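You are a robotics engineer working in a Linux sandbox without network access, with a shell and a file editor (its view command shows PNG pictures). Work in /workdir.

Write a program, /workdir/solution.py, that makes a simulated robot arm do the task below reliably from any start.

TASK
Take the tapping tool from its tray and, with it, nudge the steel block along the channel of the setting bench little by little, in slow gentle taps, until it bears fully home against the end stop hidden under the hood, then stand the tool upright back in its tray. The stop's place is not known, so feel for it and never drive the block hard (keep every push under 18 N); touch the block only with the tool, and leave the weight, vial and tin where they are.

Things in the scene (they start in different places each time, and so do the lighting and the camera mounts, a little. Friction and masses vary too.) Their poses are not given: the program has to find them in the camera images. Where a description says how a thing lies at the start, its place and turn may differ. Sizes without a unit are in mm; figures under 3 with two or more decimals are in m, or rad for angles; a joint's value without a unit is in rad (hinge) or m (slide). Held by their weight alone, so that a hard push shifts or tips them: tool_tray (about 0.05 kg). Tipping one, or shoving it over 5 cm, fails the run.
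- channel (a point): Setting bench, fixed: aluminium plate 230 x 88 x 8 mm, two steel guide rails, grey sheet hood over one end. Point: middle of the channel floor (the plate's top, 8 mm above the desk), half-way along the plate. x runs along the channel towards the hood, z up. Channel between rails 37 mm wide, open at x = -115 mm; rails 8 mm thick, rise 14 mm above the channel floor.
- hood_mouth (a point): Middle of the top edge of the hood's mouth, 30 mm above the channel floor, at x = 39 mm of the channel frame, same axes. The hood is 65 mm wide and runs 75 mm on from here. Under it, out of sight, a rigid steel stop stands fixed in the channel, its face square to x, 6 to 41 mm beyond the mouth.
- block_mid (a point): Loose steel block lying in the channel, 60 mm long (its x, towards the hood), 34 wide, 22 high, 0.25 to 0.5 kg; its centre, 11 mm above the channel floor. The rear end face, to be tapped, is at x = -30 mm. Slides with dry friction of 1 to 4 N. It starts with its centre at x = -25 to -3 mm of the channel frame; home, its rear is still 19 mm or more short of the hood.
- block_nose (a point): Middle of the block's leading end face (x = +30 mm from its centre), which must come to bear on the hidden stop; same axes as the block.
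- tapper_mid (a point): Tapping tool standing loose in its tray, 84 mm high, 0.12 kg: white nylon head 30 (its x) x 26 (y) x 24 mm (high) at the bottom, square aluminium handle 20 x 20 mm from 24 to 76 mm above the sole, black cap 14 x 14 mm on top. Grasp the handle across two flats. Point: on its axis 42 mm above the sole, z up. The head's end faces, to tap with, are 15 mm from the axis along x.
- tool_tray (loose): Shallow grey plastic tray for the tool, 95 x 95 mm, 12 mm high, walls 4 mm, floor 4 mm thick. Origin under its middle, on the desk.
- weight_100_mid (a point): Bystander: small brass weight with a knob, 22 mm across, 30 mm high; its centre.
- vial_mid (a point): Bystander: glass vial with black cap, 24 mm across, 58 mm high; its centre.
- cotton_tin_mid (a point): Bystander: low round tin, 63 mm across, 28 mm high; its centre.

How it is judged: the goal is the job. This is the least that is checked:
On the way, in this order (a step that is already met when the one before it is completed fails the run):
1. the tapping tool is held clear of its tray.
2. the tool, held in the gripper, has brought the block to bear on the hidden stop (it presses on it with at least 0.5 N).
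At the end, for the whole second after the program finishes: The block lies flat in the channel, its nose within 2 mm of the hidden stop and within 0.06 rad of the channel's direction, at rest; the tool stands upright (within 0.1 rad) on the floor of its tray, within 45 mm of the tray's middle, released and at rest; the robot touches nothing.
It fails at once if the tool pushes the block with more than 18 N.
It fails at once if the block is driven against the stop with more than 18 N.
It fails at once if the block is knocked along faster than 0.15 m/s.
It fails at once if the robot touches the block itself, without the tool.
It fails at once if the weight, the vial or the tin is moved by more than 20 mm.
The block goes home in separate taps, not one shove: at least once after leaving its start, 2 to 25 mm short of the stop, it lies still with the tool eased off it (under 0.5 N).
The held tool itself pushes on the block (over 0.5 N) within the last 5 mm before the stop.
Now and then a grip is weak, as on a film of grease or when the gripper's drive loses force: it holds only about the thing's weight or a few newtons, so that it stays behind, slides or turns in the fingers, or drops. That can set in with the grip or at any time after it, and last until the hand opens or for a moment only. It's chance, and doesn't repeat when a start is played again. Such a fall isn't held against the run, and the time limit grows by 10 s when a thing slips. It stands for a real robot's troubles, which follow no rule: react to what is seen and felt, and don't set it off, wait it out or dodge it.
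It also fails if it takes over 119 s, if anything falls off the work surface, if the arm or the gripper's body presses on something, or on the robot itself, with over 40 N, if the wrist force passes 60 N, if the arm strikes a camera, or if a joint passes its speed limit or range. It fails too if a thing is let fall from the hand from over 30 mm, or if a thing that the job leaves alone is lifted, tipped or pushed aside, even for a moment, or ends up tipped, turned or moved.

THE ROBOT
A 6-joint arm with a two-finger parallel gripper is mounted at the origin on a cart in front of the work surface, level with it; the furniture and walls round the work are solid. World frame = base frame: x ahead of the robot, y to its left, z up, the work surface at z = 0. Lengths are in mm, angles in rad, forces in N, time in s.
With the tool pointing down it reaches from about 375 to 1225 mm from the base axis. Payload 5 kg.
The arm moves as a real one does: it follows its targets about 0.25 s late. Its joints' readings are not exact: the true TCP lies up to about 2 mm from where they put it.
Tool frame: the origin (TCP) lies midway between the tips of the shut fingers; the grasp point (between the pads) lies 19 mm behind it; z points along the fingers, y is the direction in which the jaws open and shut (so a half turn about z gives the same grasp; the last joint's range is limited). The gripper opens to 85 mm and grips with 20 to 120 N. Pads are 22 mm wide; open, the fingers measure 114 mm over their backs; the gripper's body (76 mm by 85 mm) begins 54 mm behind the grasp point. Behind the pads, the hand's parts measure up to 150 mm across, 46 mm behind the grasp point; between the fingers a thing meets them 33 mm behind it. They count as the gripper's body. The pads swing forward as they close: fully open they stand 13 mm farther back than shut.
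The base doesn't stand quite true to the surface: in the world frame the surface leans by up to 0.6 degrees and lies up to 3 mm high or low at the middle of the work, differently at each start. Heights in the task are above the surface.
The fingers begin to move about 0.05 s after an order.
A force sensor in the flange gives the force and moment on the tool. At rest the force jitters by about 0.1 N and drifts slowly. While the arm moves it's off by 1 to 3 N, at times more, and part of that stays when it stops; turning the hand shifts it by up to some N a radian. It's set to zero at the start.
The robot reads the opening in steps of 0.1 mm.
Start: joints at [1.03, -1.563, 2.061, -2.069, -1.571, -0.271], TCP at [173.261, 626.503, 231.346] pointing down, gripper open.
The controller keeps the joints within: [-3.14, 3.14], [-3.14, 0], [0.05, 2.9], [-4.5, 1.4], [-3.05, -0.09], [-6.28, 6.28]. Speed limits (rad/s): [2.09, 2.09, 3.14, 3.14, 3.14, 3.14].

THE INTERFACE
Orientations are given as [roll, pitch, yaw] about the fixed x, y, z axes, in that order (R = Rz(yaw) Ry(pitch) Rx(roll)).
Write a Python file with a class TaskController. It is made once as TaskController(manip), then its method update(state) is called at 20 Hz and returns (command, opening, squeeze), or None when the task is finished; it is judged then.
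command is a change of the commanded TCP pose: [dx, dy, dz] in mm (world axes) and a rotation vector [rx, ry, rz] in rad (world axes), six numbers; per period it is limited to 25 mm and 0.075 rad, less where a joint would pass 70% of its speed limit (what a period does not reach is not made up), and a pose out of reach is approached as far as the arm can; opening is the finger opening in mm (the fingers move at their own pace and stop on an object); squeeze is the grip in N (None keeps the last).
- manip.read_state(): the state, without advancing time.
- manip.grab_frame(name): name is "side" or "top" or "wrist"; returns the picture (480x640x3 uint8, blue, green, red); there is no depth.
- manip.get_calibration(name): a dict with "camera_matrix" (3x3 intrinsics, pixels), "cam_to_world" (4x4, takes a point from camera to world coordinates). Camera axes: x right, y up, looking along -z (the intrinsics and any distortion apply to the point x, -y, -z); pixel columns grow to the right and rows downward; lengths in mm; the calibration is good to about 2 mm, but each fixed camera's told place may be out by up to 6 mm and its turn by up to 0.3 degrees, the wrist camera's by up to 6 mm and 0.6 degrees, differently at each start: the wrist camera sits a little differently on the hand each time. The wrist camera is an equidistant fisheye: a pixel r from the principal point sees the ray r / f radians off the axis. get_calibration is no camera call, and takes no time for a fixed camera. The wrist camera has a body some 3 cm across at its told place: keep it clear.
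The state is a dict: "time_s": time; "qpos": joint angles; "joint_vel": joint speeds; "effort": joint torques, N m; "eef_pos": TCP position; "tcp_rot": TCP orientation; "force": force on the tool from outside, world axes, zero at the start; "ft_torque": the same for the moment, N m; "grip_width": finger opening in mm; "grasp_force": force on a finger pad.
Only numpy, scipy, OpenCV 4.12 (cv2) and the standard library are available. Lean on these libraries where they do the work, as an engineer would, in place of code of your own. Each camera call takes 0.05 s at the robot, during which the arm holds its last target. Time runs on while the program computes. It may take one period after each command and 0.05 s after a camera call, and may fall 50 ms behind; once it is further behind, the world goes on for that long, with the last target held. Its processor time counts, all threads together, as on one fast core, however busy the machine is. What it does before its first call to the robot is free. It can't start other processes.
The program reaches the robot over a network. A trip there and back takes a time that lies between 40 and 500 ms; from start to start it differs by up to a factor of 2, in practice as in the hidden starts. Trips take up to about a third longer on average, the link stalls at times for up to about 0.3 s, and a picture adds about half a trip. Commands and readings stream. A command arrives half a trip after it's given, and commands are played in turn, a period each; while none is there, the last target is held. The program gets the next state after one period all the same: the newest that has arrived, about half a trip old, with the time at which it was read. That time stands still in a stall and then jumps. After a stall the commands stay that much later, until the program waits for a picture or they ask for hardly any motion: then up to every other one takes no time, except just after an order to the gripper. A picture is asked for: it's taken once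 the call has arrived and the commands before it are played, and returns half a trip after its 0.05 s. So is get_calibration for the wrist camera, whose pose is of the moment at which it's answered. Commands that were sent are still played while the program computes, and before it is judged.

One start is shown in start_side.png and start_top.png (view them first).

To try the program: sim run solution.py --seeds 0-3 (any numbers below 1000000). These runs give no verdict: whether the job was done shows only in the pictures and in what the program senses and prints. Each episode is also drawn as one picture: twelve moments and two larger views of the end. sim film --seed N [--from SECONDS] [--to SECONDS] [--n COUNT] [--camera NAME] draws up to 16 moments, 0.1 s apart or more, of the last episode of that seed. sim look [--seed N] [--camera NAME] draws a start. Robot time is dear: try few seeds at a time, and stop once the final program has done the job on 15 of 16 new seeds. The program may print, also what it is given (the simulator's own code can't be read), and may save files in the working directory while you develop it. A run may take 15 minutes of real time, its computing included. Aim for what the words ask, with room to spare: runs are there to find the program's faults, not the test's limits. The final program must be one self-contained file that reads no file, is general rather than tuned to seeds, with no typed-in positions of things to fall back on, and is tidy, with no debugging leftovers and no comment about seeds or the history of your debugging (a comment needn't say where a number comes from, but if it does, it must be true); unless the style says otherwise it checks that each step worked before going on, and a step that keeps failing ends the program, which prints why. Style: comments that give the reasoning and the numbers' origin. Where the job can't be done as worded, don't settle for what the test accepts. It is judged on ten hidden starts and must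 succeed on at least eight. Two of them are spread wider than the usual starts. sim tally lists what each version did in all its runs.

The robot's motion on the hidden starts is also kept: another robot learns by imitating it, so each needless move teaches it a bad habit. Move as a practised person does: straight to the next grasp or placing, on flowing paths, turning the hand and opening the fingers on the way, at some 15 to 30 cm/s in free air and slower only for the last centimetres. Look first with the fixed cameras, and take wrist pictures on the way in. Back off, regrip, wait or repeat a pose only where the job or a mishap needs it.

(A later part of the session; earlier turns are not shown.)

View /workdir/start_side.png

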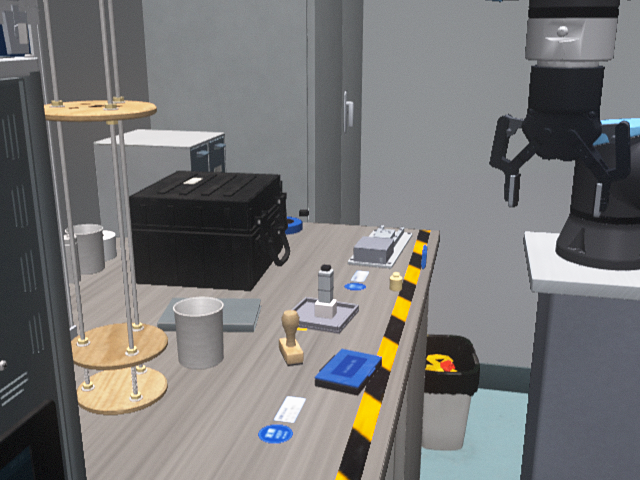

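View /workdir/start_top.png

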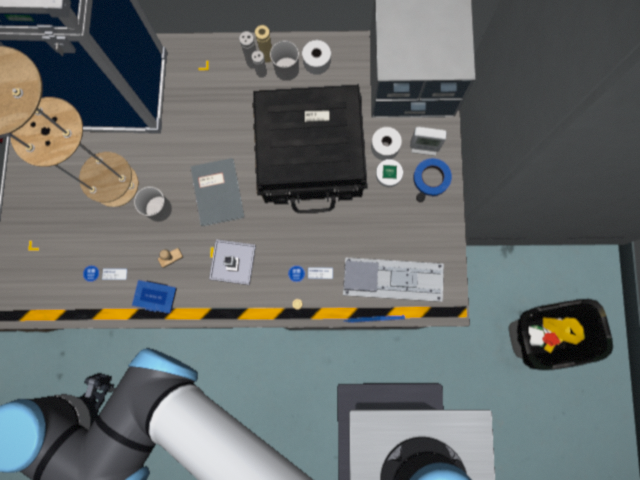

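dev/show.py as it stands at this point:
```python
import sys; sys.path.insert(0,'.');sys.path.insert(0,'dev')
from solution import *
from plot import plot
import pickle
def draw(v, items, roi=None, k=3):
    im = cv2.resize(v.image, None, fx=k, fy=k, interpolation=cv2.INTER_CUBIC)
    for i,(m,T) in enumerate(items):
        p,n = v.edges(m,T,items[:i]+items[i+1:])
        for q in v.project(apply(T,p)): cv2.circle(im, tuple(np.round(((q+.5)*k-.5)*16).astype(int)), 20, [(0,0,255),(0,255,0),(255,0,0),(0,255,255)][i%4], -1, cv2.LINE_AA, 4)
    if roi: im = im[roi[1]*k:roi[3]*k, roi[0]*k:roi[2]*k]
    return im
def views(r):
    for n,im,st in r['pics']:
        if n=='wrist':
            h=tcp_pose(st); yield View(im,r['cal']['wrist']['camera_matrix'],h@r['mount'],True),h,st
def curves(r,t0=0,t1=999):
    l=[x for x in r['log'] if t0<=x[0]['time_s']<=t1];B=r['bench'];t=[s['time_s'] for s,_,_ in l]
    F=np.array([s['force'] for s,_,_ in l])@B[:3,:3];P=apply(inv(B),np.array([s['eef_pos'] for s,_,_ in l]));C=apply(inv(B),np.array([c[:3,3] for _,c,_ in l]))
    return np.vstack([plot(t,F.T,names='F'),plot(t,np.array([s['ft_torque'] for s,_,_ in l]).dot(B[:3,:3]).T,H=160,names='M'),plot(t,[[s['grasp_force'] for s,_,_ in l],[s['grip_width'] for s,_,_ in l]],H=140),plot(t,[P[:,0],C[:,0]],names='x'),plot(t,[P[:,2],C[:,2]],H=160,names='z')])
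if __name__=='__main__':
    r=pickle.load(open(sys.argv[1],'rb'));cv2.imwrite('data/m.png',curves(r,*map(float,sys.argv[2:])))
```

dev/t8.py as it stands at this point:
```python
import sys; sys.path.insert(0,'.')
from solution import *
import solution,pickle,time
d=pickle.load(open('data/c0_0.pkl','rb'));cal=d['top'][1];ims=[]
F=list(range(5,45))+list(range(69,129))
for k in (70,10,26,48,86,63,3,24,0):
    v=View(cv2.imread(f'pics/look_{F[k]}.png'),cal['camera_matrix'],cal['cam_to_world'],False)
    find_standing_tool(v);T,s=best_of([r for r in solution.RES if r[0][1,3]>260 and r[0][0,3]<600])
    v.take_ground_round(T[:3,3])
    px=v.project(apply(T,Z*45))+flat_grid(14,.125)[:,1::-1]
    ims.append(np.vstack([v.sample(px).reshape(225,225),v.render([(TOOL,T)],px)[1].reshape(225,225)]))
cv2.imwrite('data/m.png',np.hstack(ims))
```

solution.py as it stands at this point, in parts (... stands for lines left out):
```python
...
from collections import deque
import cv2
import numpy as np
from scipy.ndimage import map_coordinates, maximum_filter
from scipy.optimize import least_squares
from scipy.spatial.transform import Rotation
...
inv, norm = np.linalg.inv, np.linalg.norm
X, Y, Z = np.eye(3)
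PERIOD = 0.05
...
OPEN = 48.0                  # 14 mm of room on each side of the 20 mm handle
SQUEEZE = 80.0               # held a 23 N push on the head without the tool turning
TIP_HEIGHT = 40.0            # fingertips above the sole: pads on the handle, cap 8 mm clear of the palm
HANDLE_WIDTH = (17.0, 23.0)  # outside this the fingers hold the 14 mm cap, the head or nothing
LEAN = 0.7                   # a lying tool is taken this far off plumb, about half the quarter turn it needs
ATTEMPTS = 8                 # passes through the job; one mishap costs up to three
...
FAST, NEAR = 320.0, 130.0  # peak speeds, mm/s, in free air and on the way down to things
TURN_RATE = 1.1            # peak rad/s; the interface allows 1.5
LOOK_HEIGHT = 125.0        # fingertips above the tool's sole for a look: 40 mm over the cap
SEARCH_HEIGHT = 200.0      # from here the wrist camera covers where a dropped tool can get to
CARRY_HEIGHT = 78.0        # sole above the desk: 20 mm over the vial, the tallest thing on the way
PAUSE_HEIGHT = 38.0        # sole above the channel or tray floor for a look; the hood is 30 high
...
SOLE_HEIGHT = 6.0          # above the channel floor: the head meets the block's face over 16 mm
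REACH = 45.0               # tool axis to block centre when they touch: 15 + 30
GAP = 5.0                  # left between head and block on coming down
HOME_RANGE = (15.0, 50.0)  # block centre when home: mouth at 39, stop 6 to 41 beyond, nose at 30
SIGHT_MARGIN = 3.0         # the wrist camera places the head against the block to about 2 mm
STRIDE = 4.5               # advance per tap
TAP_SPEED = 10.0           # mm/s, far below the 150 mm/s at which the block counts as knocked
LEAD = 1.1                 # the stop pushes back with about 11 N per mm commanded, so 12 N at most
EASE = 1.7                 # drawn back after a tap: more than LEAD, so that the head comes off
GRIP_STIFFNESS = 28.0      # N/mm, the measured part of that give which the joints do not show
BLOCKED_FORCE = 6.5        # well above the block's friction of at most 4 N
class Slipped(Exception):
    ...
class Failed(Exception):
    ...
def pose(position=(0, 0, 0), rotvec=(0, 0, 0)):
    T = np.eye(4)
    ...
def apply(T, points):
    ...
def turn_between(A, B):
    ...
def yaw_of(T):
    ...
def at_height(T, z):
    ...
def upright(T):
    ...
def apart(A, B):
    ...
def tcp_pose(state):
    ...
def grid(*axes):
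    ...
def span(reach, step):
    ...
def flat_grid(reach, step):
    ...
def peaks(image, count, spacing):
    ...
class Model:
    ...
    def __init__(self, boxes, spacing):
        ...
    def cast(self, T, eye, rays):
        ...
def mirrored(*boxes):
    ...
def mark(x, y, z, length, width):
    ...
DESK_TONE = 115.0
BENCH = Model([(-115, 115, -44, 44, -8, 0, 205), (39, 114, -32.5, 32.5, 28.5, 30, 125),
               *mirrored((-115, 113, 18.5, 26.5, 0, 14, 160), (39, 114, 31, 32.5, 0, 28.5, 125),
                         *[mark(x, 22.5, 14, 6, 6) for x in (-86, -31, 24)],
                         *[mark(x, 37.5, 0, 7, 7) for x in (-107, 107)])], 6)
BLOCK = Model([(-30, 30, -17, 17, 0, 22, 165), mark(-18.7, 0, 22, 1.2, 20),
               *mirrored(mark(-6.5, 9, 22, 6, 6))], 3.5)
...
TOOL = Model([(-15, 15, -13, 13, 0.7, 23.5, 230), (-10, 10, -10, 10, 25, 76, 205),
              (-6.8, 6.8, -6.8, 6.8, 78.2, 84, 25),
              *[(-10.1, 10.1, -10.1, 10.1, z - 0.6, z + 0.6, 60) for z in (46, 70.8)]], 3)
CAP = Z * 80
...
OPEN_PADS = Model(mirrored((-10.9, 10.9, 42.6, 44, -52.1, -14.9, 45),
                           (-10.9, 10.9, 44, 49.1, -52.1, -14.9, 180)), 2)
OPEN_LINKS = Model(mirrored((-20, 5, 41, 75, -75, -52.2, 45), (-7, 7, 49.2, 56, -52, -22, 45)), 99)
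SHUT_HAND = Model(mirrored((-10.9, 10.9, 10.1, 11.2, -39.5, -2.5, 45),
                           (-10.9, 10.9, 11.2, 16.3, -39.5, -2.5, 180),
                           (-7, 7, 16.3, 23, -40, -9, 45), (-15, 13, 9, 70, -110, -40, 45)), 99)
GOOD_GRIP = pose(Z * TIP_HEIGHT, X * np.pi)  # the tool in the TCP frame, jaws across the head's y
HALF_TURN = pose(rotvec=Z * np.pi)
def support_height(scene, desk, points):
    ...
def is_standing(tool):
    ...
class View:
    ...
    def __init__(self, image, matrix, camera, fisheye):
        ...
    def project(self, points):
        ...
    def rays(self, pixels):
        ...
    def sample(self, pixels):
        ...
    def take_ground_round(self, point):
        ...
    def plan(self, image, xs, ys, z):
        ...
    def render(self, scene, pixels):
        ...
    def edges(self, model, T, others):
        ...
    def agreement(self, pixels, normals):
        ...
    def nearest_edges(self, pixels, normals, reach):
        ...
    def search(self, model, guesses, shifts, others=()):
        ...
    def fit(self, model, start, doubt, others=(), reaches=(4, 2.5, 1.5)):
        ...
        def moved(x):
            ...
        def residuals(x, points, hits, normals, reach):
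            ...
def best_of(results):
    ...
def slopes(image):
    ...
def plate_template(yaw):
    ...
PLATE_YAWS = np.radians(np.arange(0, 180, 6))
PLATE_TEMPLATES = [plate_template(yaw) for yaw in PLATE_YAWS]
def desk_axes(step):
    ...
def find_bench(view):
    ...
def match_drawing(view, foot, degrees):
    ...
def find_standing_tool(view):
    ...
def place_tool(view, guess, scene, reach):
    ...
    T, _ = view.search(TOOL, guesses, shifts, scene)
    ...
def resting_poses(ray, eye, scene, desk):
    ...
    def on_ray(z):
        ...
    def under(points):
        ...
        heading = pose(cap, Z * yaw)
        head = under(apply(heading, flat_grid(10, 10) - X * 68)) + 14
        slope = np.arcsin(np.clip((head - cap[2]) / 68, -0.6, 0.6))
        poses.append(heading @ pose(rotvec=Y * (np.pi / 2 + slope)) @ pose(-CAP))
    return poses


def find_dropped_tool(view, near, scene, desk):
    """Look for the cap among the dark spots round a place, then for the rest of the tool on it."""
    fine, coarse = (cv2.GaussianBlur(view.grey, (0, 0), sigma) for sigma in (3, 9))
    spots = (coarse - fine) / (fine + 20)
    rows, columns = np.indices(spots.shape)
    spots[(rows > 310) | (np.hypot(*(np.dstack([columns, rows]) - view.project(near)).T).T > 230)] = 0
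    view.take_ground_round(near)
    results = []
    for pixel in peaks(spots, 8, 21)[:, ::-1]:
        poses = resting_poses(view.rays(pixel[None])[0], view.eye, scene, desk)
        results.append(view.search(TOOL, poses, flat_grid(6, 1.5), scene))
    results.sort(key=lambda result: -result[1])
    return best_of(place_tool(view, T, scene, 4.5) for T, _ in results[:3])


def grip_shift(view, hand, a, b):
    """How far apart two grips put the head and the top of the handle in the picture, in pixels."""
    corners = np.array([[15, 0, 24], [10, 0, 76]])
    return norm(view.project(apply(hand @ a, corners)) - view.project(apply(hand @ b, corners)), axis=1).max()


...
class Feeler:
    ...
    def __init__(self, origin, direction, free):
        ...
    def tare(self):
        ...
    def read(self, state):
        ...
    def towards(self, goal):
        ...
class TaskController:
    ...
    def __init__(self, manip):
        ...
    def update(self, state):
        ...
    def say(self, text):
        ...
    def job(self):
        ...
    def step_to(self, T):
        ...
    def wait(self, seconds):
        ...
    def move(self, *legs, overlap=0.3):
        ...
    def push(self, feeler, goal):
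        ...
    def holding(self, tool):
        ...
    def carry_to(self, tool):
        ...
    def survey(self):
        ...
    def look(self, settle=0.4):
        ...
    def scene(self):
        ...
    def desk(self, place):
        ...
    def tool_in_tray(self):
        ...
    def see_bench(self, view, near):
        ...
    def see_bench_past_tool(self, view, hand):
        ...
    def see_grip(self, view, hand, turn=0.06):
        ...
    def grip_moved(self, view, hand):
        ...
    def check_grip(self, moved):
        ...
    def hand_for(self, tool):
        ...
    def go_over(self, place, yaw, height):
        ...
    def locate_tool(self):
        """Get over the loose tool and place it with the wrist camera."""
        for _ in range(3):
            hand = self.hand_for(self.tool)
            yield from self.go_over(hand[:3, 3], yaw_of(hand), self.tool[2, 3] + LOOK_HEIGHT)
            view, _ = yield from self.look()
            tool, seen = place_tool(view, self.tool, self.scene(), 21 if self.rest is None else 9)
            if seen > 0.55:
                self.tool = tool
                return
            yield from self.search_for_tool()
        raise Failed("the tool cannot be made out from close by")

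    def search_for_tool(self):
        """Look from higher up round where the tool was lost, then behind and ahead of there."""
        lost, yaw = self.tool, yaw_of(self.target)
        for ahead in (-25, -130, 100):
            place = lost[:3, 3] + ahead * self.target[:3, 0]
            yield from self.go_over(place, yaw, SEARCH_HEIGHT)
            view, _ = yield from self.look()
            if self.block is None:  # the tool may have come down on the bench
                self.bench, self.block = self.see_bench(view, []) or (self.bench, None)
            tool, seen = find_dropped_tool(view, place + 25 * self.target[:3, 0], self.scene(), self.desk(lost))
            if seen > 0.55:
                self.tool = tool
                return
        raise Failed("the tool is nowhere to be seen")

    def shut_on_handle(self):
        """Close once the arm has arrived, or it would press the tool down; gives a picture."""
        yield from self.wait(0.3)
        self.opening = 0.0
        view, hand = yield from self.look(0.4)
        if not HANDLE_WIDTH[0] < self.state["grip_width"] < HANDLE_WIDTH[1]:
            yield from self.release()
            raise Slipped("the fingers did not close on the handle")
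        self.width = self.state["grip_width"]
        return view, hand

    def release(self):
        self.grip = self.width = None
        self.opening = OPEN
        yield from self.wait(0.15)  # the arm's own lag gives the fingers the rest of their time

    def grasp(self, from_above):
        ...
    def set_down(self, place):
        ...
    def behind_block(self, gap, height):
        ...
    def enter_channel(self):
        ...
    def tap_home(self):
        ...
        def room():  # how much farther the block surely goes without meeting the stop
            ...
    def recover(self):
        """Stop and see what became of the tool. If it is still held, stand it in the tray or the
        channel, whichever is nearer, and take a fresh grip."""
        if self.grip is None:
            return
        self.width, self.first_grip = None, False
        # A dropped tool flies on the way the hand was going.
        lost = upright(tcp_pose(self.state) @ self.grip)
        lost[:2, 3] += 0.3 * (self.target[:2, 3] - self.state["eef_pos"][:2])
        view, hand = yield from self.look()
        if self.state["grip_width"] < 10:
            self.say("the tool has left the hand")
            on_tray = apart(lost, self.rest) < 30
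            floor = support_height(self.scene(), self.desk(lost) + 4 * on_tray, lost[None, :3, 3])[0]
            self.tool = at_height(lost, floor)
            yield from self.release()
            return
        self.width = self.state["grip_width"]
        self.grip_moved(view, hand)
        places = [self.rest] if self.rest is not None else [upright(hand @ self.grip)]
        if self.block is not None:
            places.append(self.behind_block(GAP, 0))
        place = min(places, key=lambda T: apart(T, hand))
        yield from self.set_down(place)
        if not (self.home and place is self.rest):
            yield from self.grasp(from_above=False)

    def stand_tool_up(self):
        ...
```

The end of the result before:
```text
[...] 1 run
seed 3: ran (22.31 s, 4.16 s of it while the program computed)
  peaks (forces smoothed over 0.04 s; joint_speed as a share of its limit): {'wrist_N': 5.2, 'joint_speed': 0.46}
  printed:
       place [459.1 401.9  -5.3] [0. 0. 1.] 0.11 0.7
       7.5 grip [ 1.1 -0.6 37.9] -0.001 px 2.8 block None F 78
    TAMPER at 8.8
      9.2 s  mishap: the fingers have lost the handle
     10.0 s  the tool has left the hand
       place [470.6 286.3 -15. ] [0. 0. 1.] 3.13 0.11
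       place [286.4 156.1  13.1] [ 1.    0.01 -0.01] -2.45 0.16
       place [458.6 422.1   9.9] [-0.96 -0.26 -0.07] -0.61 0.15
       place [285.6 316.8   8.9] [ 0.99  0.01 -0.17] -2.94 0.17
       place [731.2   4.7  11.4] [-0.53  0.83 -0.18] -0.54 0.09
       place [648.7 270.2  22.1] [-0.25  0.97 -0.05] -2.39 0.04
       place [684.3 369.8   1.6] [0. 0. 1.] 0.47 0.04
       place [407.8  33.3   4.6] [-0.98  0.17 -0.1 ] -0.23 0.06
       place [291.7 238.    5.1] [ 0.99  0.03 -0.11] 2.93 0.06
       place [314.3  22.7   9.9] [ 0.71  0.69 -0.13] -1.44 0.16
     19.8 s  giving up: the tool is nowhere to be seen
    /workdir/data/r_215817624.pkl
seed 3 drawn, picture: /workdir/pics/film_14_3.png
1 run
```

```bash
cd /workdir; cat > dev/pics.py <<'E'
import sys; sys.path.insert(0,'dev')
from show import *
r=pickle.load(open(sys.argv[1],'rb'));V=list(views(r));a=int(sys.argv[2]);V=V[a:a+6];o=[]
for v,h,st in V:
    im=v.image.copy();cv2.putText(im,'%.1f %s'%(st['time_s'],h[:3,3].round()),(5,20),0,.6,(0,0,255),2);o.append(im)
o+=[o[0]*0]*(6-len(o));cv2.imwrite('data/m.png',np.vstack([np.hstack(o[:3]),np.hstack(o[3:])]))
E
python3 dev/pics.py data/r_215817624.pkl 2
```

View /workdir/data/m.png

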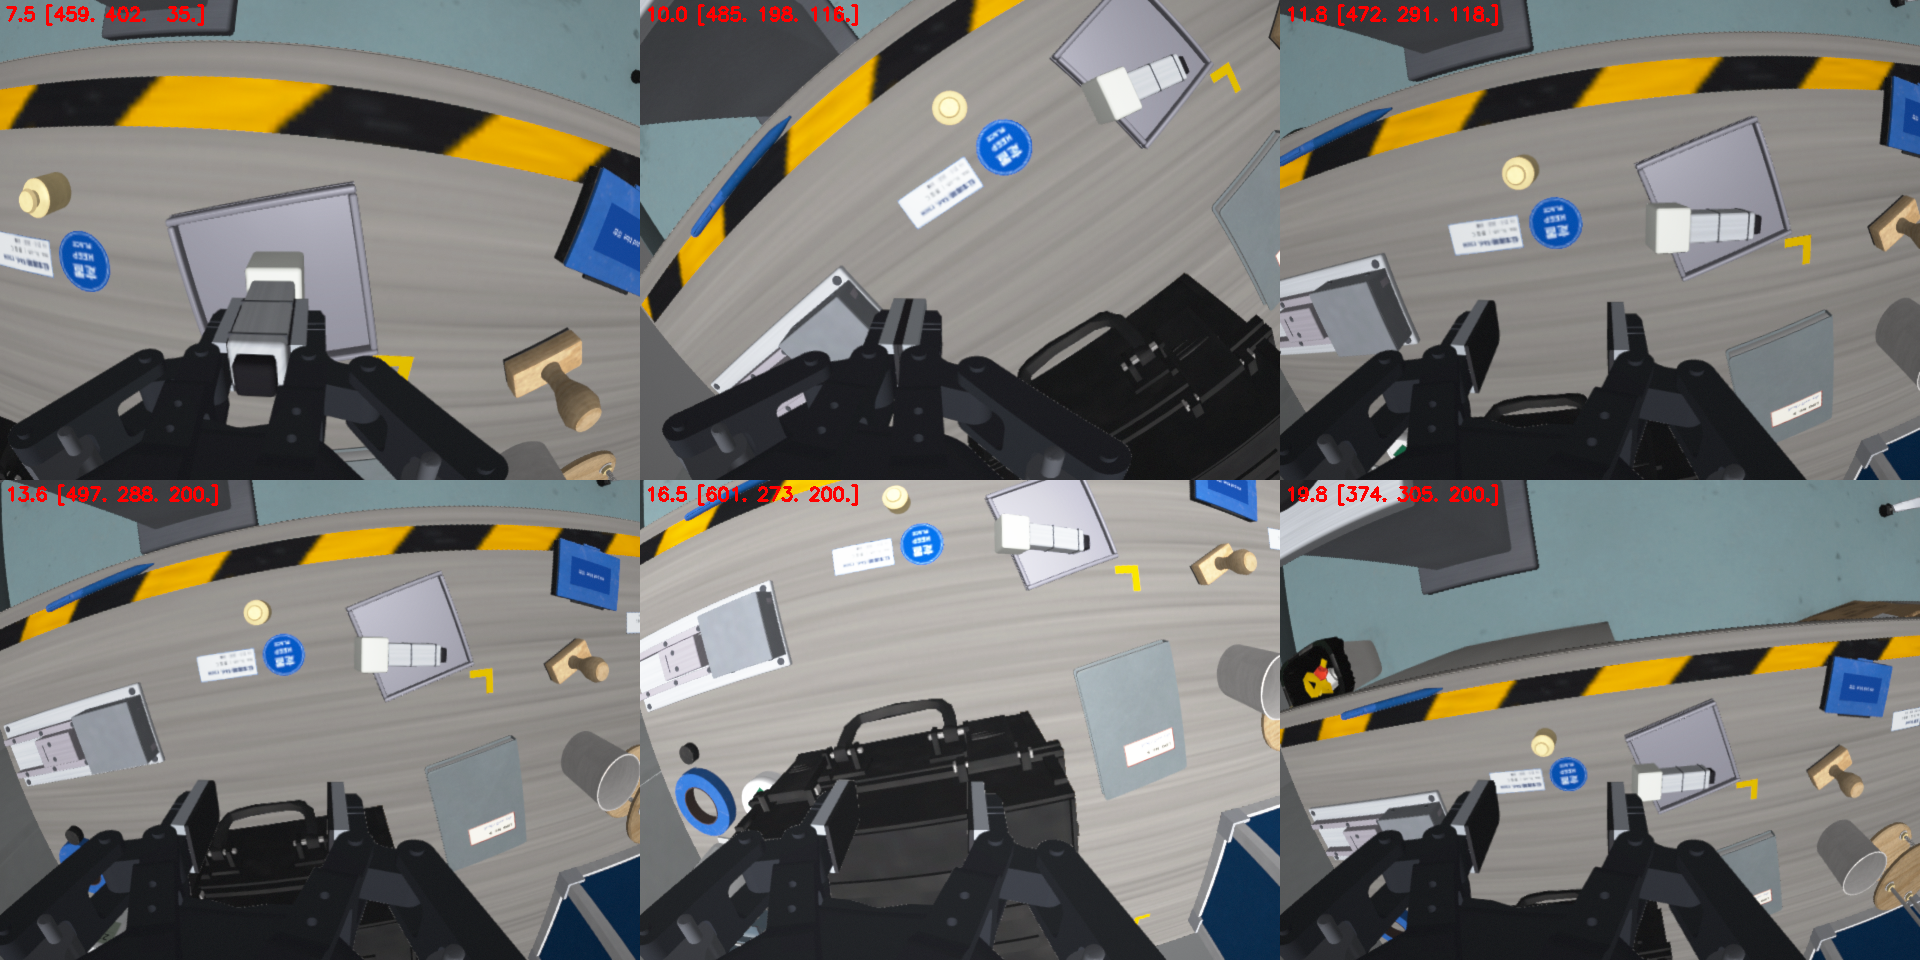

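```bash
cd /workdir; cat > dev/t12.py <<'E'
import sys; sys.path.insert(0,'dev')
from show import *
import solution
np.set_printoptions(precision=2,suppress=True,linewidth=200)
r=pickle.load(open('data/r_215817624.pkl','rb'));V=list(views(r));o=[];scene=[(BENCH,r['bench'])]
for v,h,st in V[4:6]:
    near=np.array([472,291,-7.]);fine, coarse = (cv2.GaussianBlur(v.grey, (0, 0), sigma) for sigma in (3, 9))
    spots = (coarse - fine) / (fine + 20);rows, columns = np.indices(spots.shape)
    spots[(rows > 310) | (np.hypot(*(np.dstack([columns, rows]) - v.project(near)).T).T > 230)] = 0
    v.take_ground_round(near);items=[]
    for px in peaks(spots,14,21)[:,::-1]:
        T,s=v.search(TOOL,resting_poses(v.rays(px[None])[0],v.eye,scene,-7),flat_grid(6,1.5),scene);print(px,spots[px[1],px[0]].round(2),round(s,2),T[:3,3]);items.append((TOOL,T))
    o.append(draw(v,items,(100,50,550,320),2))
cv2.imwrite('data/m.png',np.hstack(o))
E
python3 dev/t12.py
```

View /workdir/data/m.png

```text
[210 310] 1.04 0.17 [605.68 233.25   7.71]
[428  86] 0.85 0.22 [459.61 423.36   7.71]
[308  75] 0.8 0.17 [296.   278.7    7.71]
[194 121] 0.76 0.2 [456.47 269.88   7.71]
[ 94 128] 0.66 0.17 [282.92 171.15   7.71]
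[ 83 151] 0.63 0.13 [307.54 102.36   7.71]
[288 102] 0.59 0.14 [446.13 256.65   7.71]
[478 223] 0.59 0.58 [474.45 348.47   7.71]
[447  62] 0.59 0.15 [283.89 402.04   7.71]
[212  94] 0.57 0.15 [372.36 267.2   -7.  ]
[463  84] 0.53 0.14 [451.37 400.8    7.71]
[245  86] 0.52 0.17 [374.84 290.6   -7.  ]
[237 112] 0.51 0.2 [454.22 245.2    7.71]
[ 69 281] 0.46 0.2 [403.01 112.73   0.71]
[210 309] 1.03 0.19 [662.22 212.75   7.71]
[ 80 132] 0.87 0.17 [387.43  -5.3    7.71]
[406  66] 0.86 0.24 [454.41 431.76   7.71]
[481  51] 0.85 0.2 [285.25 481.88   7.71]
[307  62] 0.84 0.2 [285.09 317.39   7.71]
[224  92] 0.8 0.18 [457.1  243.66   7.71]
[135 101] 0.72 0.25 [282.94 153.02   7.71]
[126 117] 0.66 0.17 [301.92 132.44   7.71]
[294  79] 0.65 0.16 [341.77 236.1    7.71]
[450  50] 0.55 0.2 [375.85 415.78  -7.  ]
[255  86] 0.53 0.21 [463.06 277.36   7.71]
[444 174] 0.52 0.64 [474.19 347.25   7.71]
[134 223] 0.5 0.36 [490.61  62.03  47.73]
[150 273] 0.46 0.19 [508.26 207.94   0.64]
```

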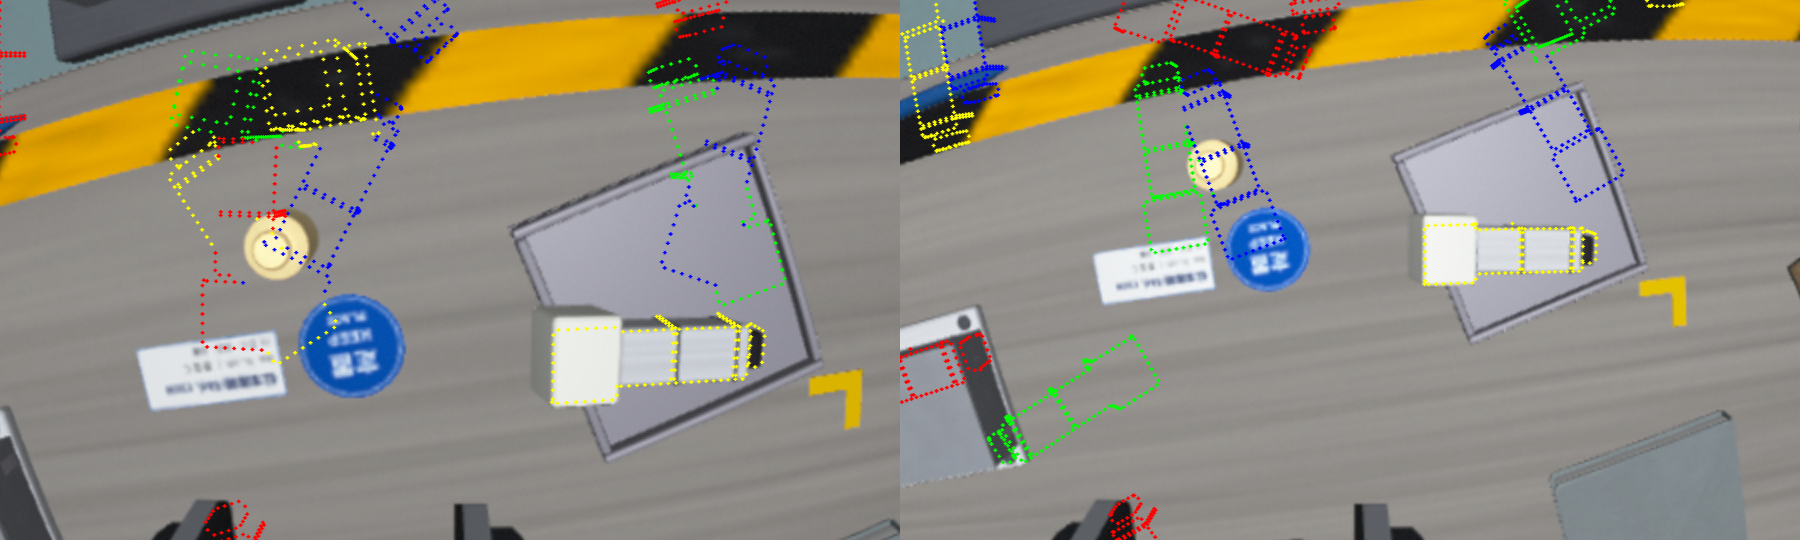

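```bash
cd /workdir; python3 - <<'E'
s=open('solution.py').read()
def rep(a,b):
    global s
    assert a in s,a
    s=s.replace(a,b)
a=s.index('def find_dropped_tool');b=s.index('def grip_shift')
s=s[:a]+'''def find_dropped_tool(view, near, scene, desk):
    """Look for the cap among the small dark spots in view, then for the rest of the tool on it."""
    value = cv2.GaussianBlur(view.image.max(2).astype(np.float32), (0, 0), 2)
    # Dark, and with something bright close by in every direction, unlike stripes and large things.
    ring = cv2.circle(np.zeros((37, 37), np.uint8), (18, 18), 18, 1)
    spots = cv2.erode(cv2.dilate(value, np.ones((9, 9))), ring) / (value + 15)
    view.take_ground_round(near)
    results = []
    for pixel in peaks(spots[:320], 8, 21)[:, ::-1]:  # the hand fills the rows below
        poses = resting_poses(view.rays(pixel[None])[0], view.eye, scene, desk)
        results.append(view.search(TOOL, poses, flat_grid(6, 1.5), scene))
    results.sort(key=lambda result: -result[1])
    return best_of(place_tool(view, T, scene, 4.5) for T, _ in results[:2])


'''+s[b:]
a=s.index('            if seen > 0.55:\n                self.tool = tool\n                return\n            yield from self.search_for_tool()');b=s.index('    def shut_on_handle')
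s=s[:a]+'''            if seen > 0.55:
                self.tool = tool
                return
            yield from self.search_for_tool(view)
        raise Failed("the tool cannot be made out from close by")

    def search_for_tool(self, view):
        """Search the picture at hand, then from higher up, behind and ahead of where the tool was lost."""
        lost, yaw = self.tool, yaw_of(self.target)
        for ahead in (None, -70, 60):
            if ahead is not None:
                yield from self.go_over(lost[:3, 3] + ahead * self.target[:3, 0], yaw, SEARCH_HEIGHT)
                view, _ = yield from self.look()
            if self.block is None:  # the tool may have come down on the bench
                self.bench, self.block = self.see_bench(view, []) or (self.bench, None)
            tool, seen = find_dropped_tool(view, lost[:3, 3], self.scene(), self.desk(lost))
            if seen > 0.5:
                self.tool = tool
                return
        raise Failed("the tool is nowhere to be seen")

'''+s[b:]
rep("lost[:2, 3] += 0.3 *","lost[:2, 3] += 0.15 *")
open('solution.py','w').write(s)
E
cat > dev/t12.py <<'E'
import sys; sys.path.insert(0,'dev')
from show import *
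import solution,time
np.set_printoptions(precision=2,suppress=True,linewidth=200)
r=pickle.load(open('data/r_215817624.pkl','rb'));V=list(views(r));o=[];scene=[(BENCH,r['bench'])]
for v,h,st in [V[1]]+V[3:]:
    t=time.time();T,s=find_dropped_tool(v,np.array([472,291,-7.]),scene,-7);print(T[:3,3],T[:3,2],T[:3,0],s,time.time()-t)
    o.append(draw(v,[(TOOL,T)],(0,0,640,320),1))
cv2.imwrite('data/m.png',np.vstack([np.hstack(o[:3]),np.hstack(o[3:6])]))
E
python3 dev/t12.py
```

```text
[459.12 401.84  -5.5 ] [0. 0. 1.] [0.99 0.11 0.  ] 0.69902664 0.7350778579711914
[471.52 346.68  12.06] [ 0.16  0.98 -0.11] [-0.99  0.16  0.01] 0.61025363 0.7308940887451172
[470.44 346.82  18.54] [ 0.13  0.98 -0.12] [-0.99  0.13 -0.05] 0.76850754 0.7172033786773682
[472.54 347.68   7.93] [ 0.14  0.99 -0.07] [-0.99  0.14 -0.02] 0.6970974 0.7361772060394287
[473.09 343.85  21.03] [ 0.12  0.98 -0.13] [ 0.04 -0.13 -0.99] 0.69863623 0.7228045463562012
[475.19 346.69  15.33] [ 0.12  0.99 -0.11] [-0.99  0.11 -0.09] 0.6908332 0.7868168354034424
```

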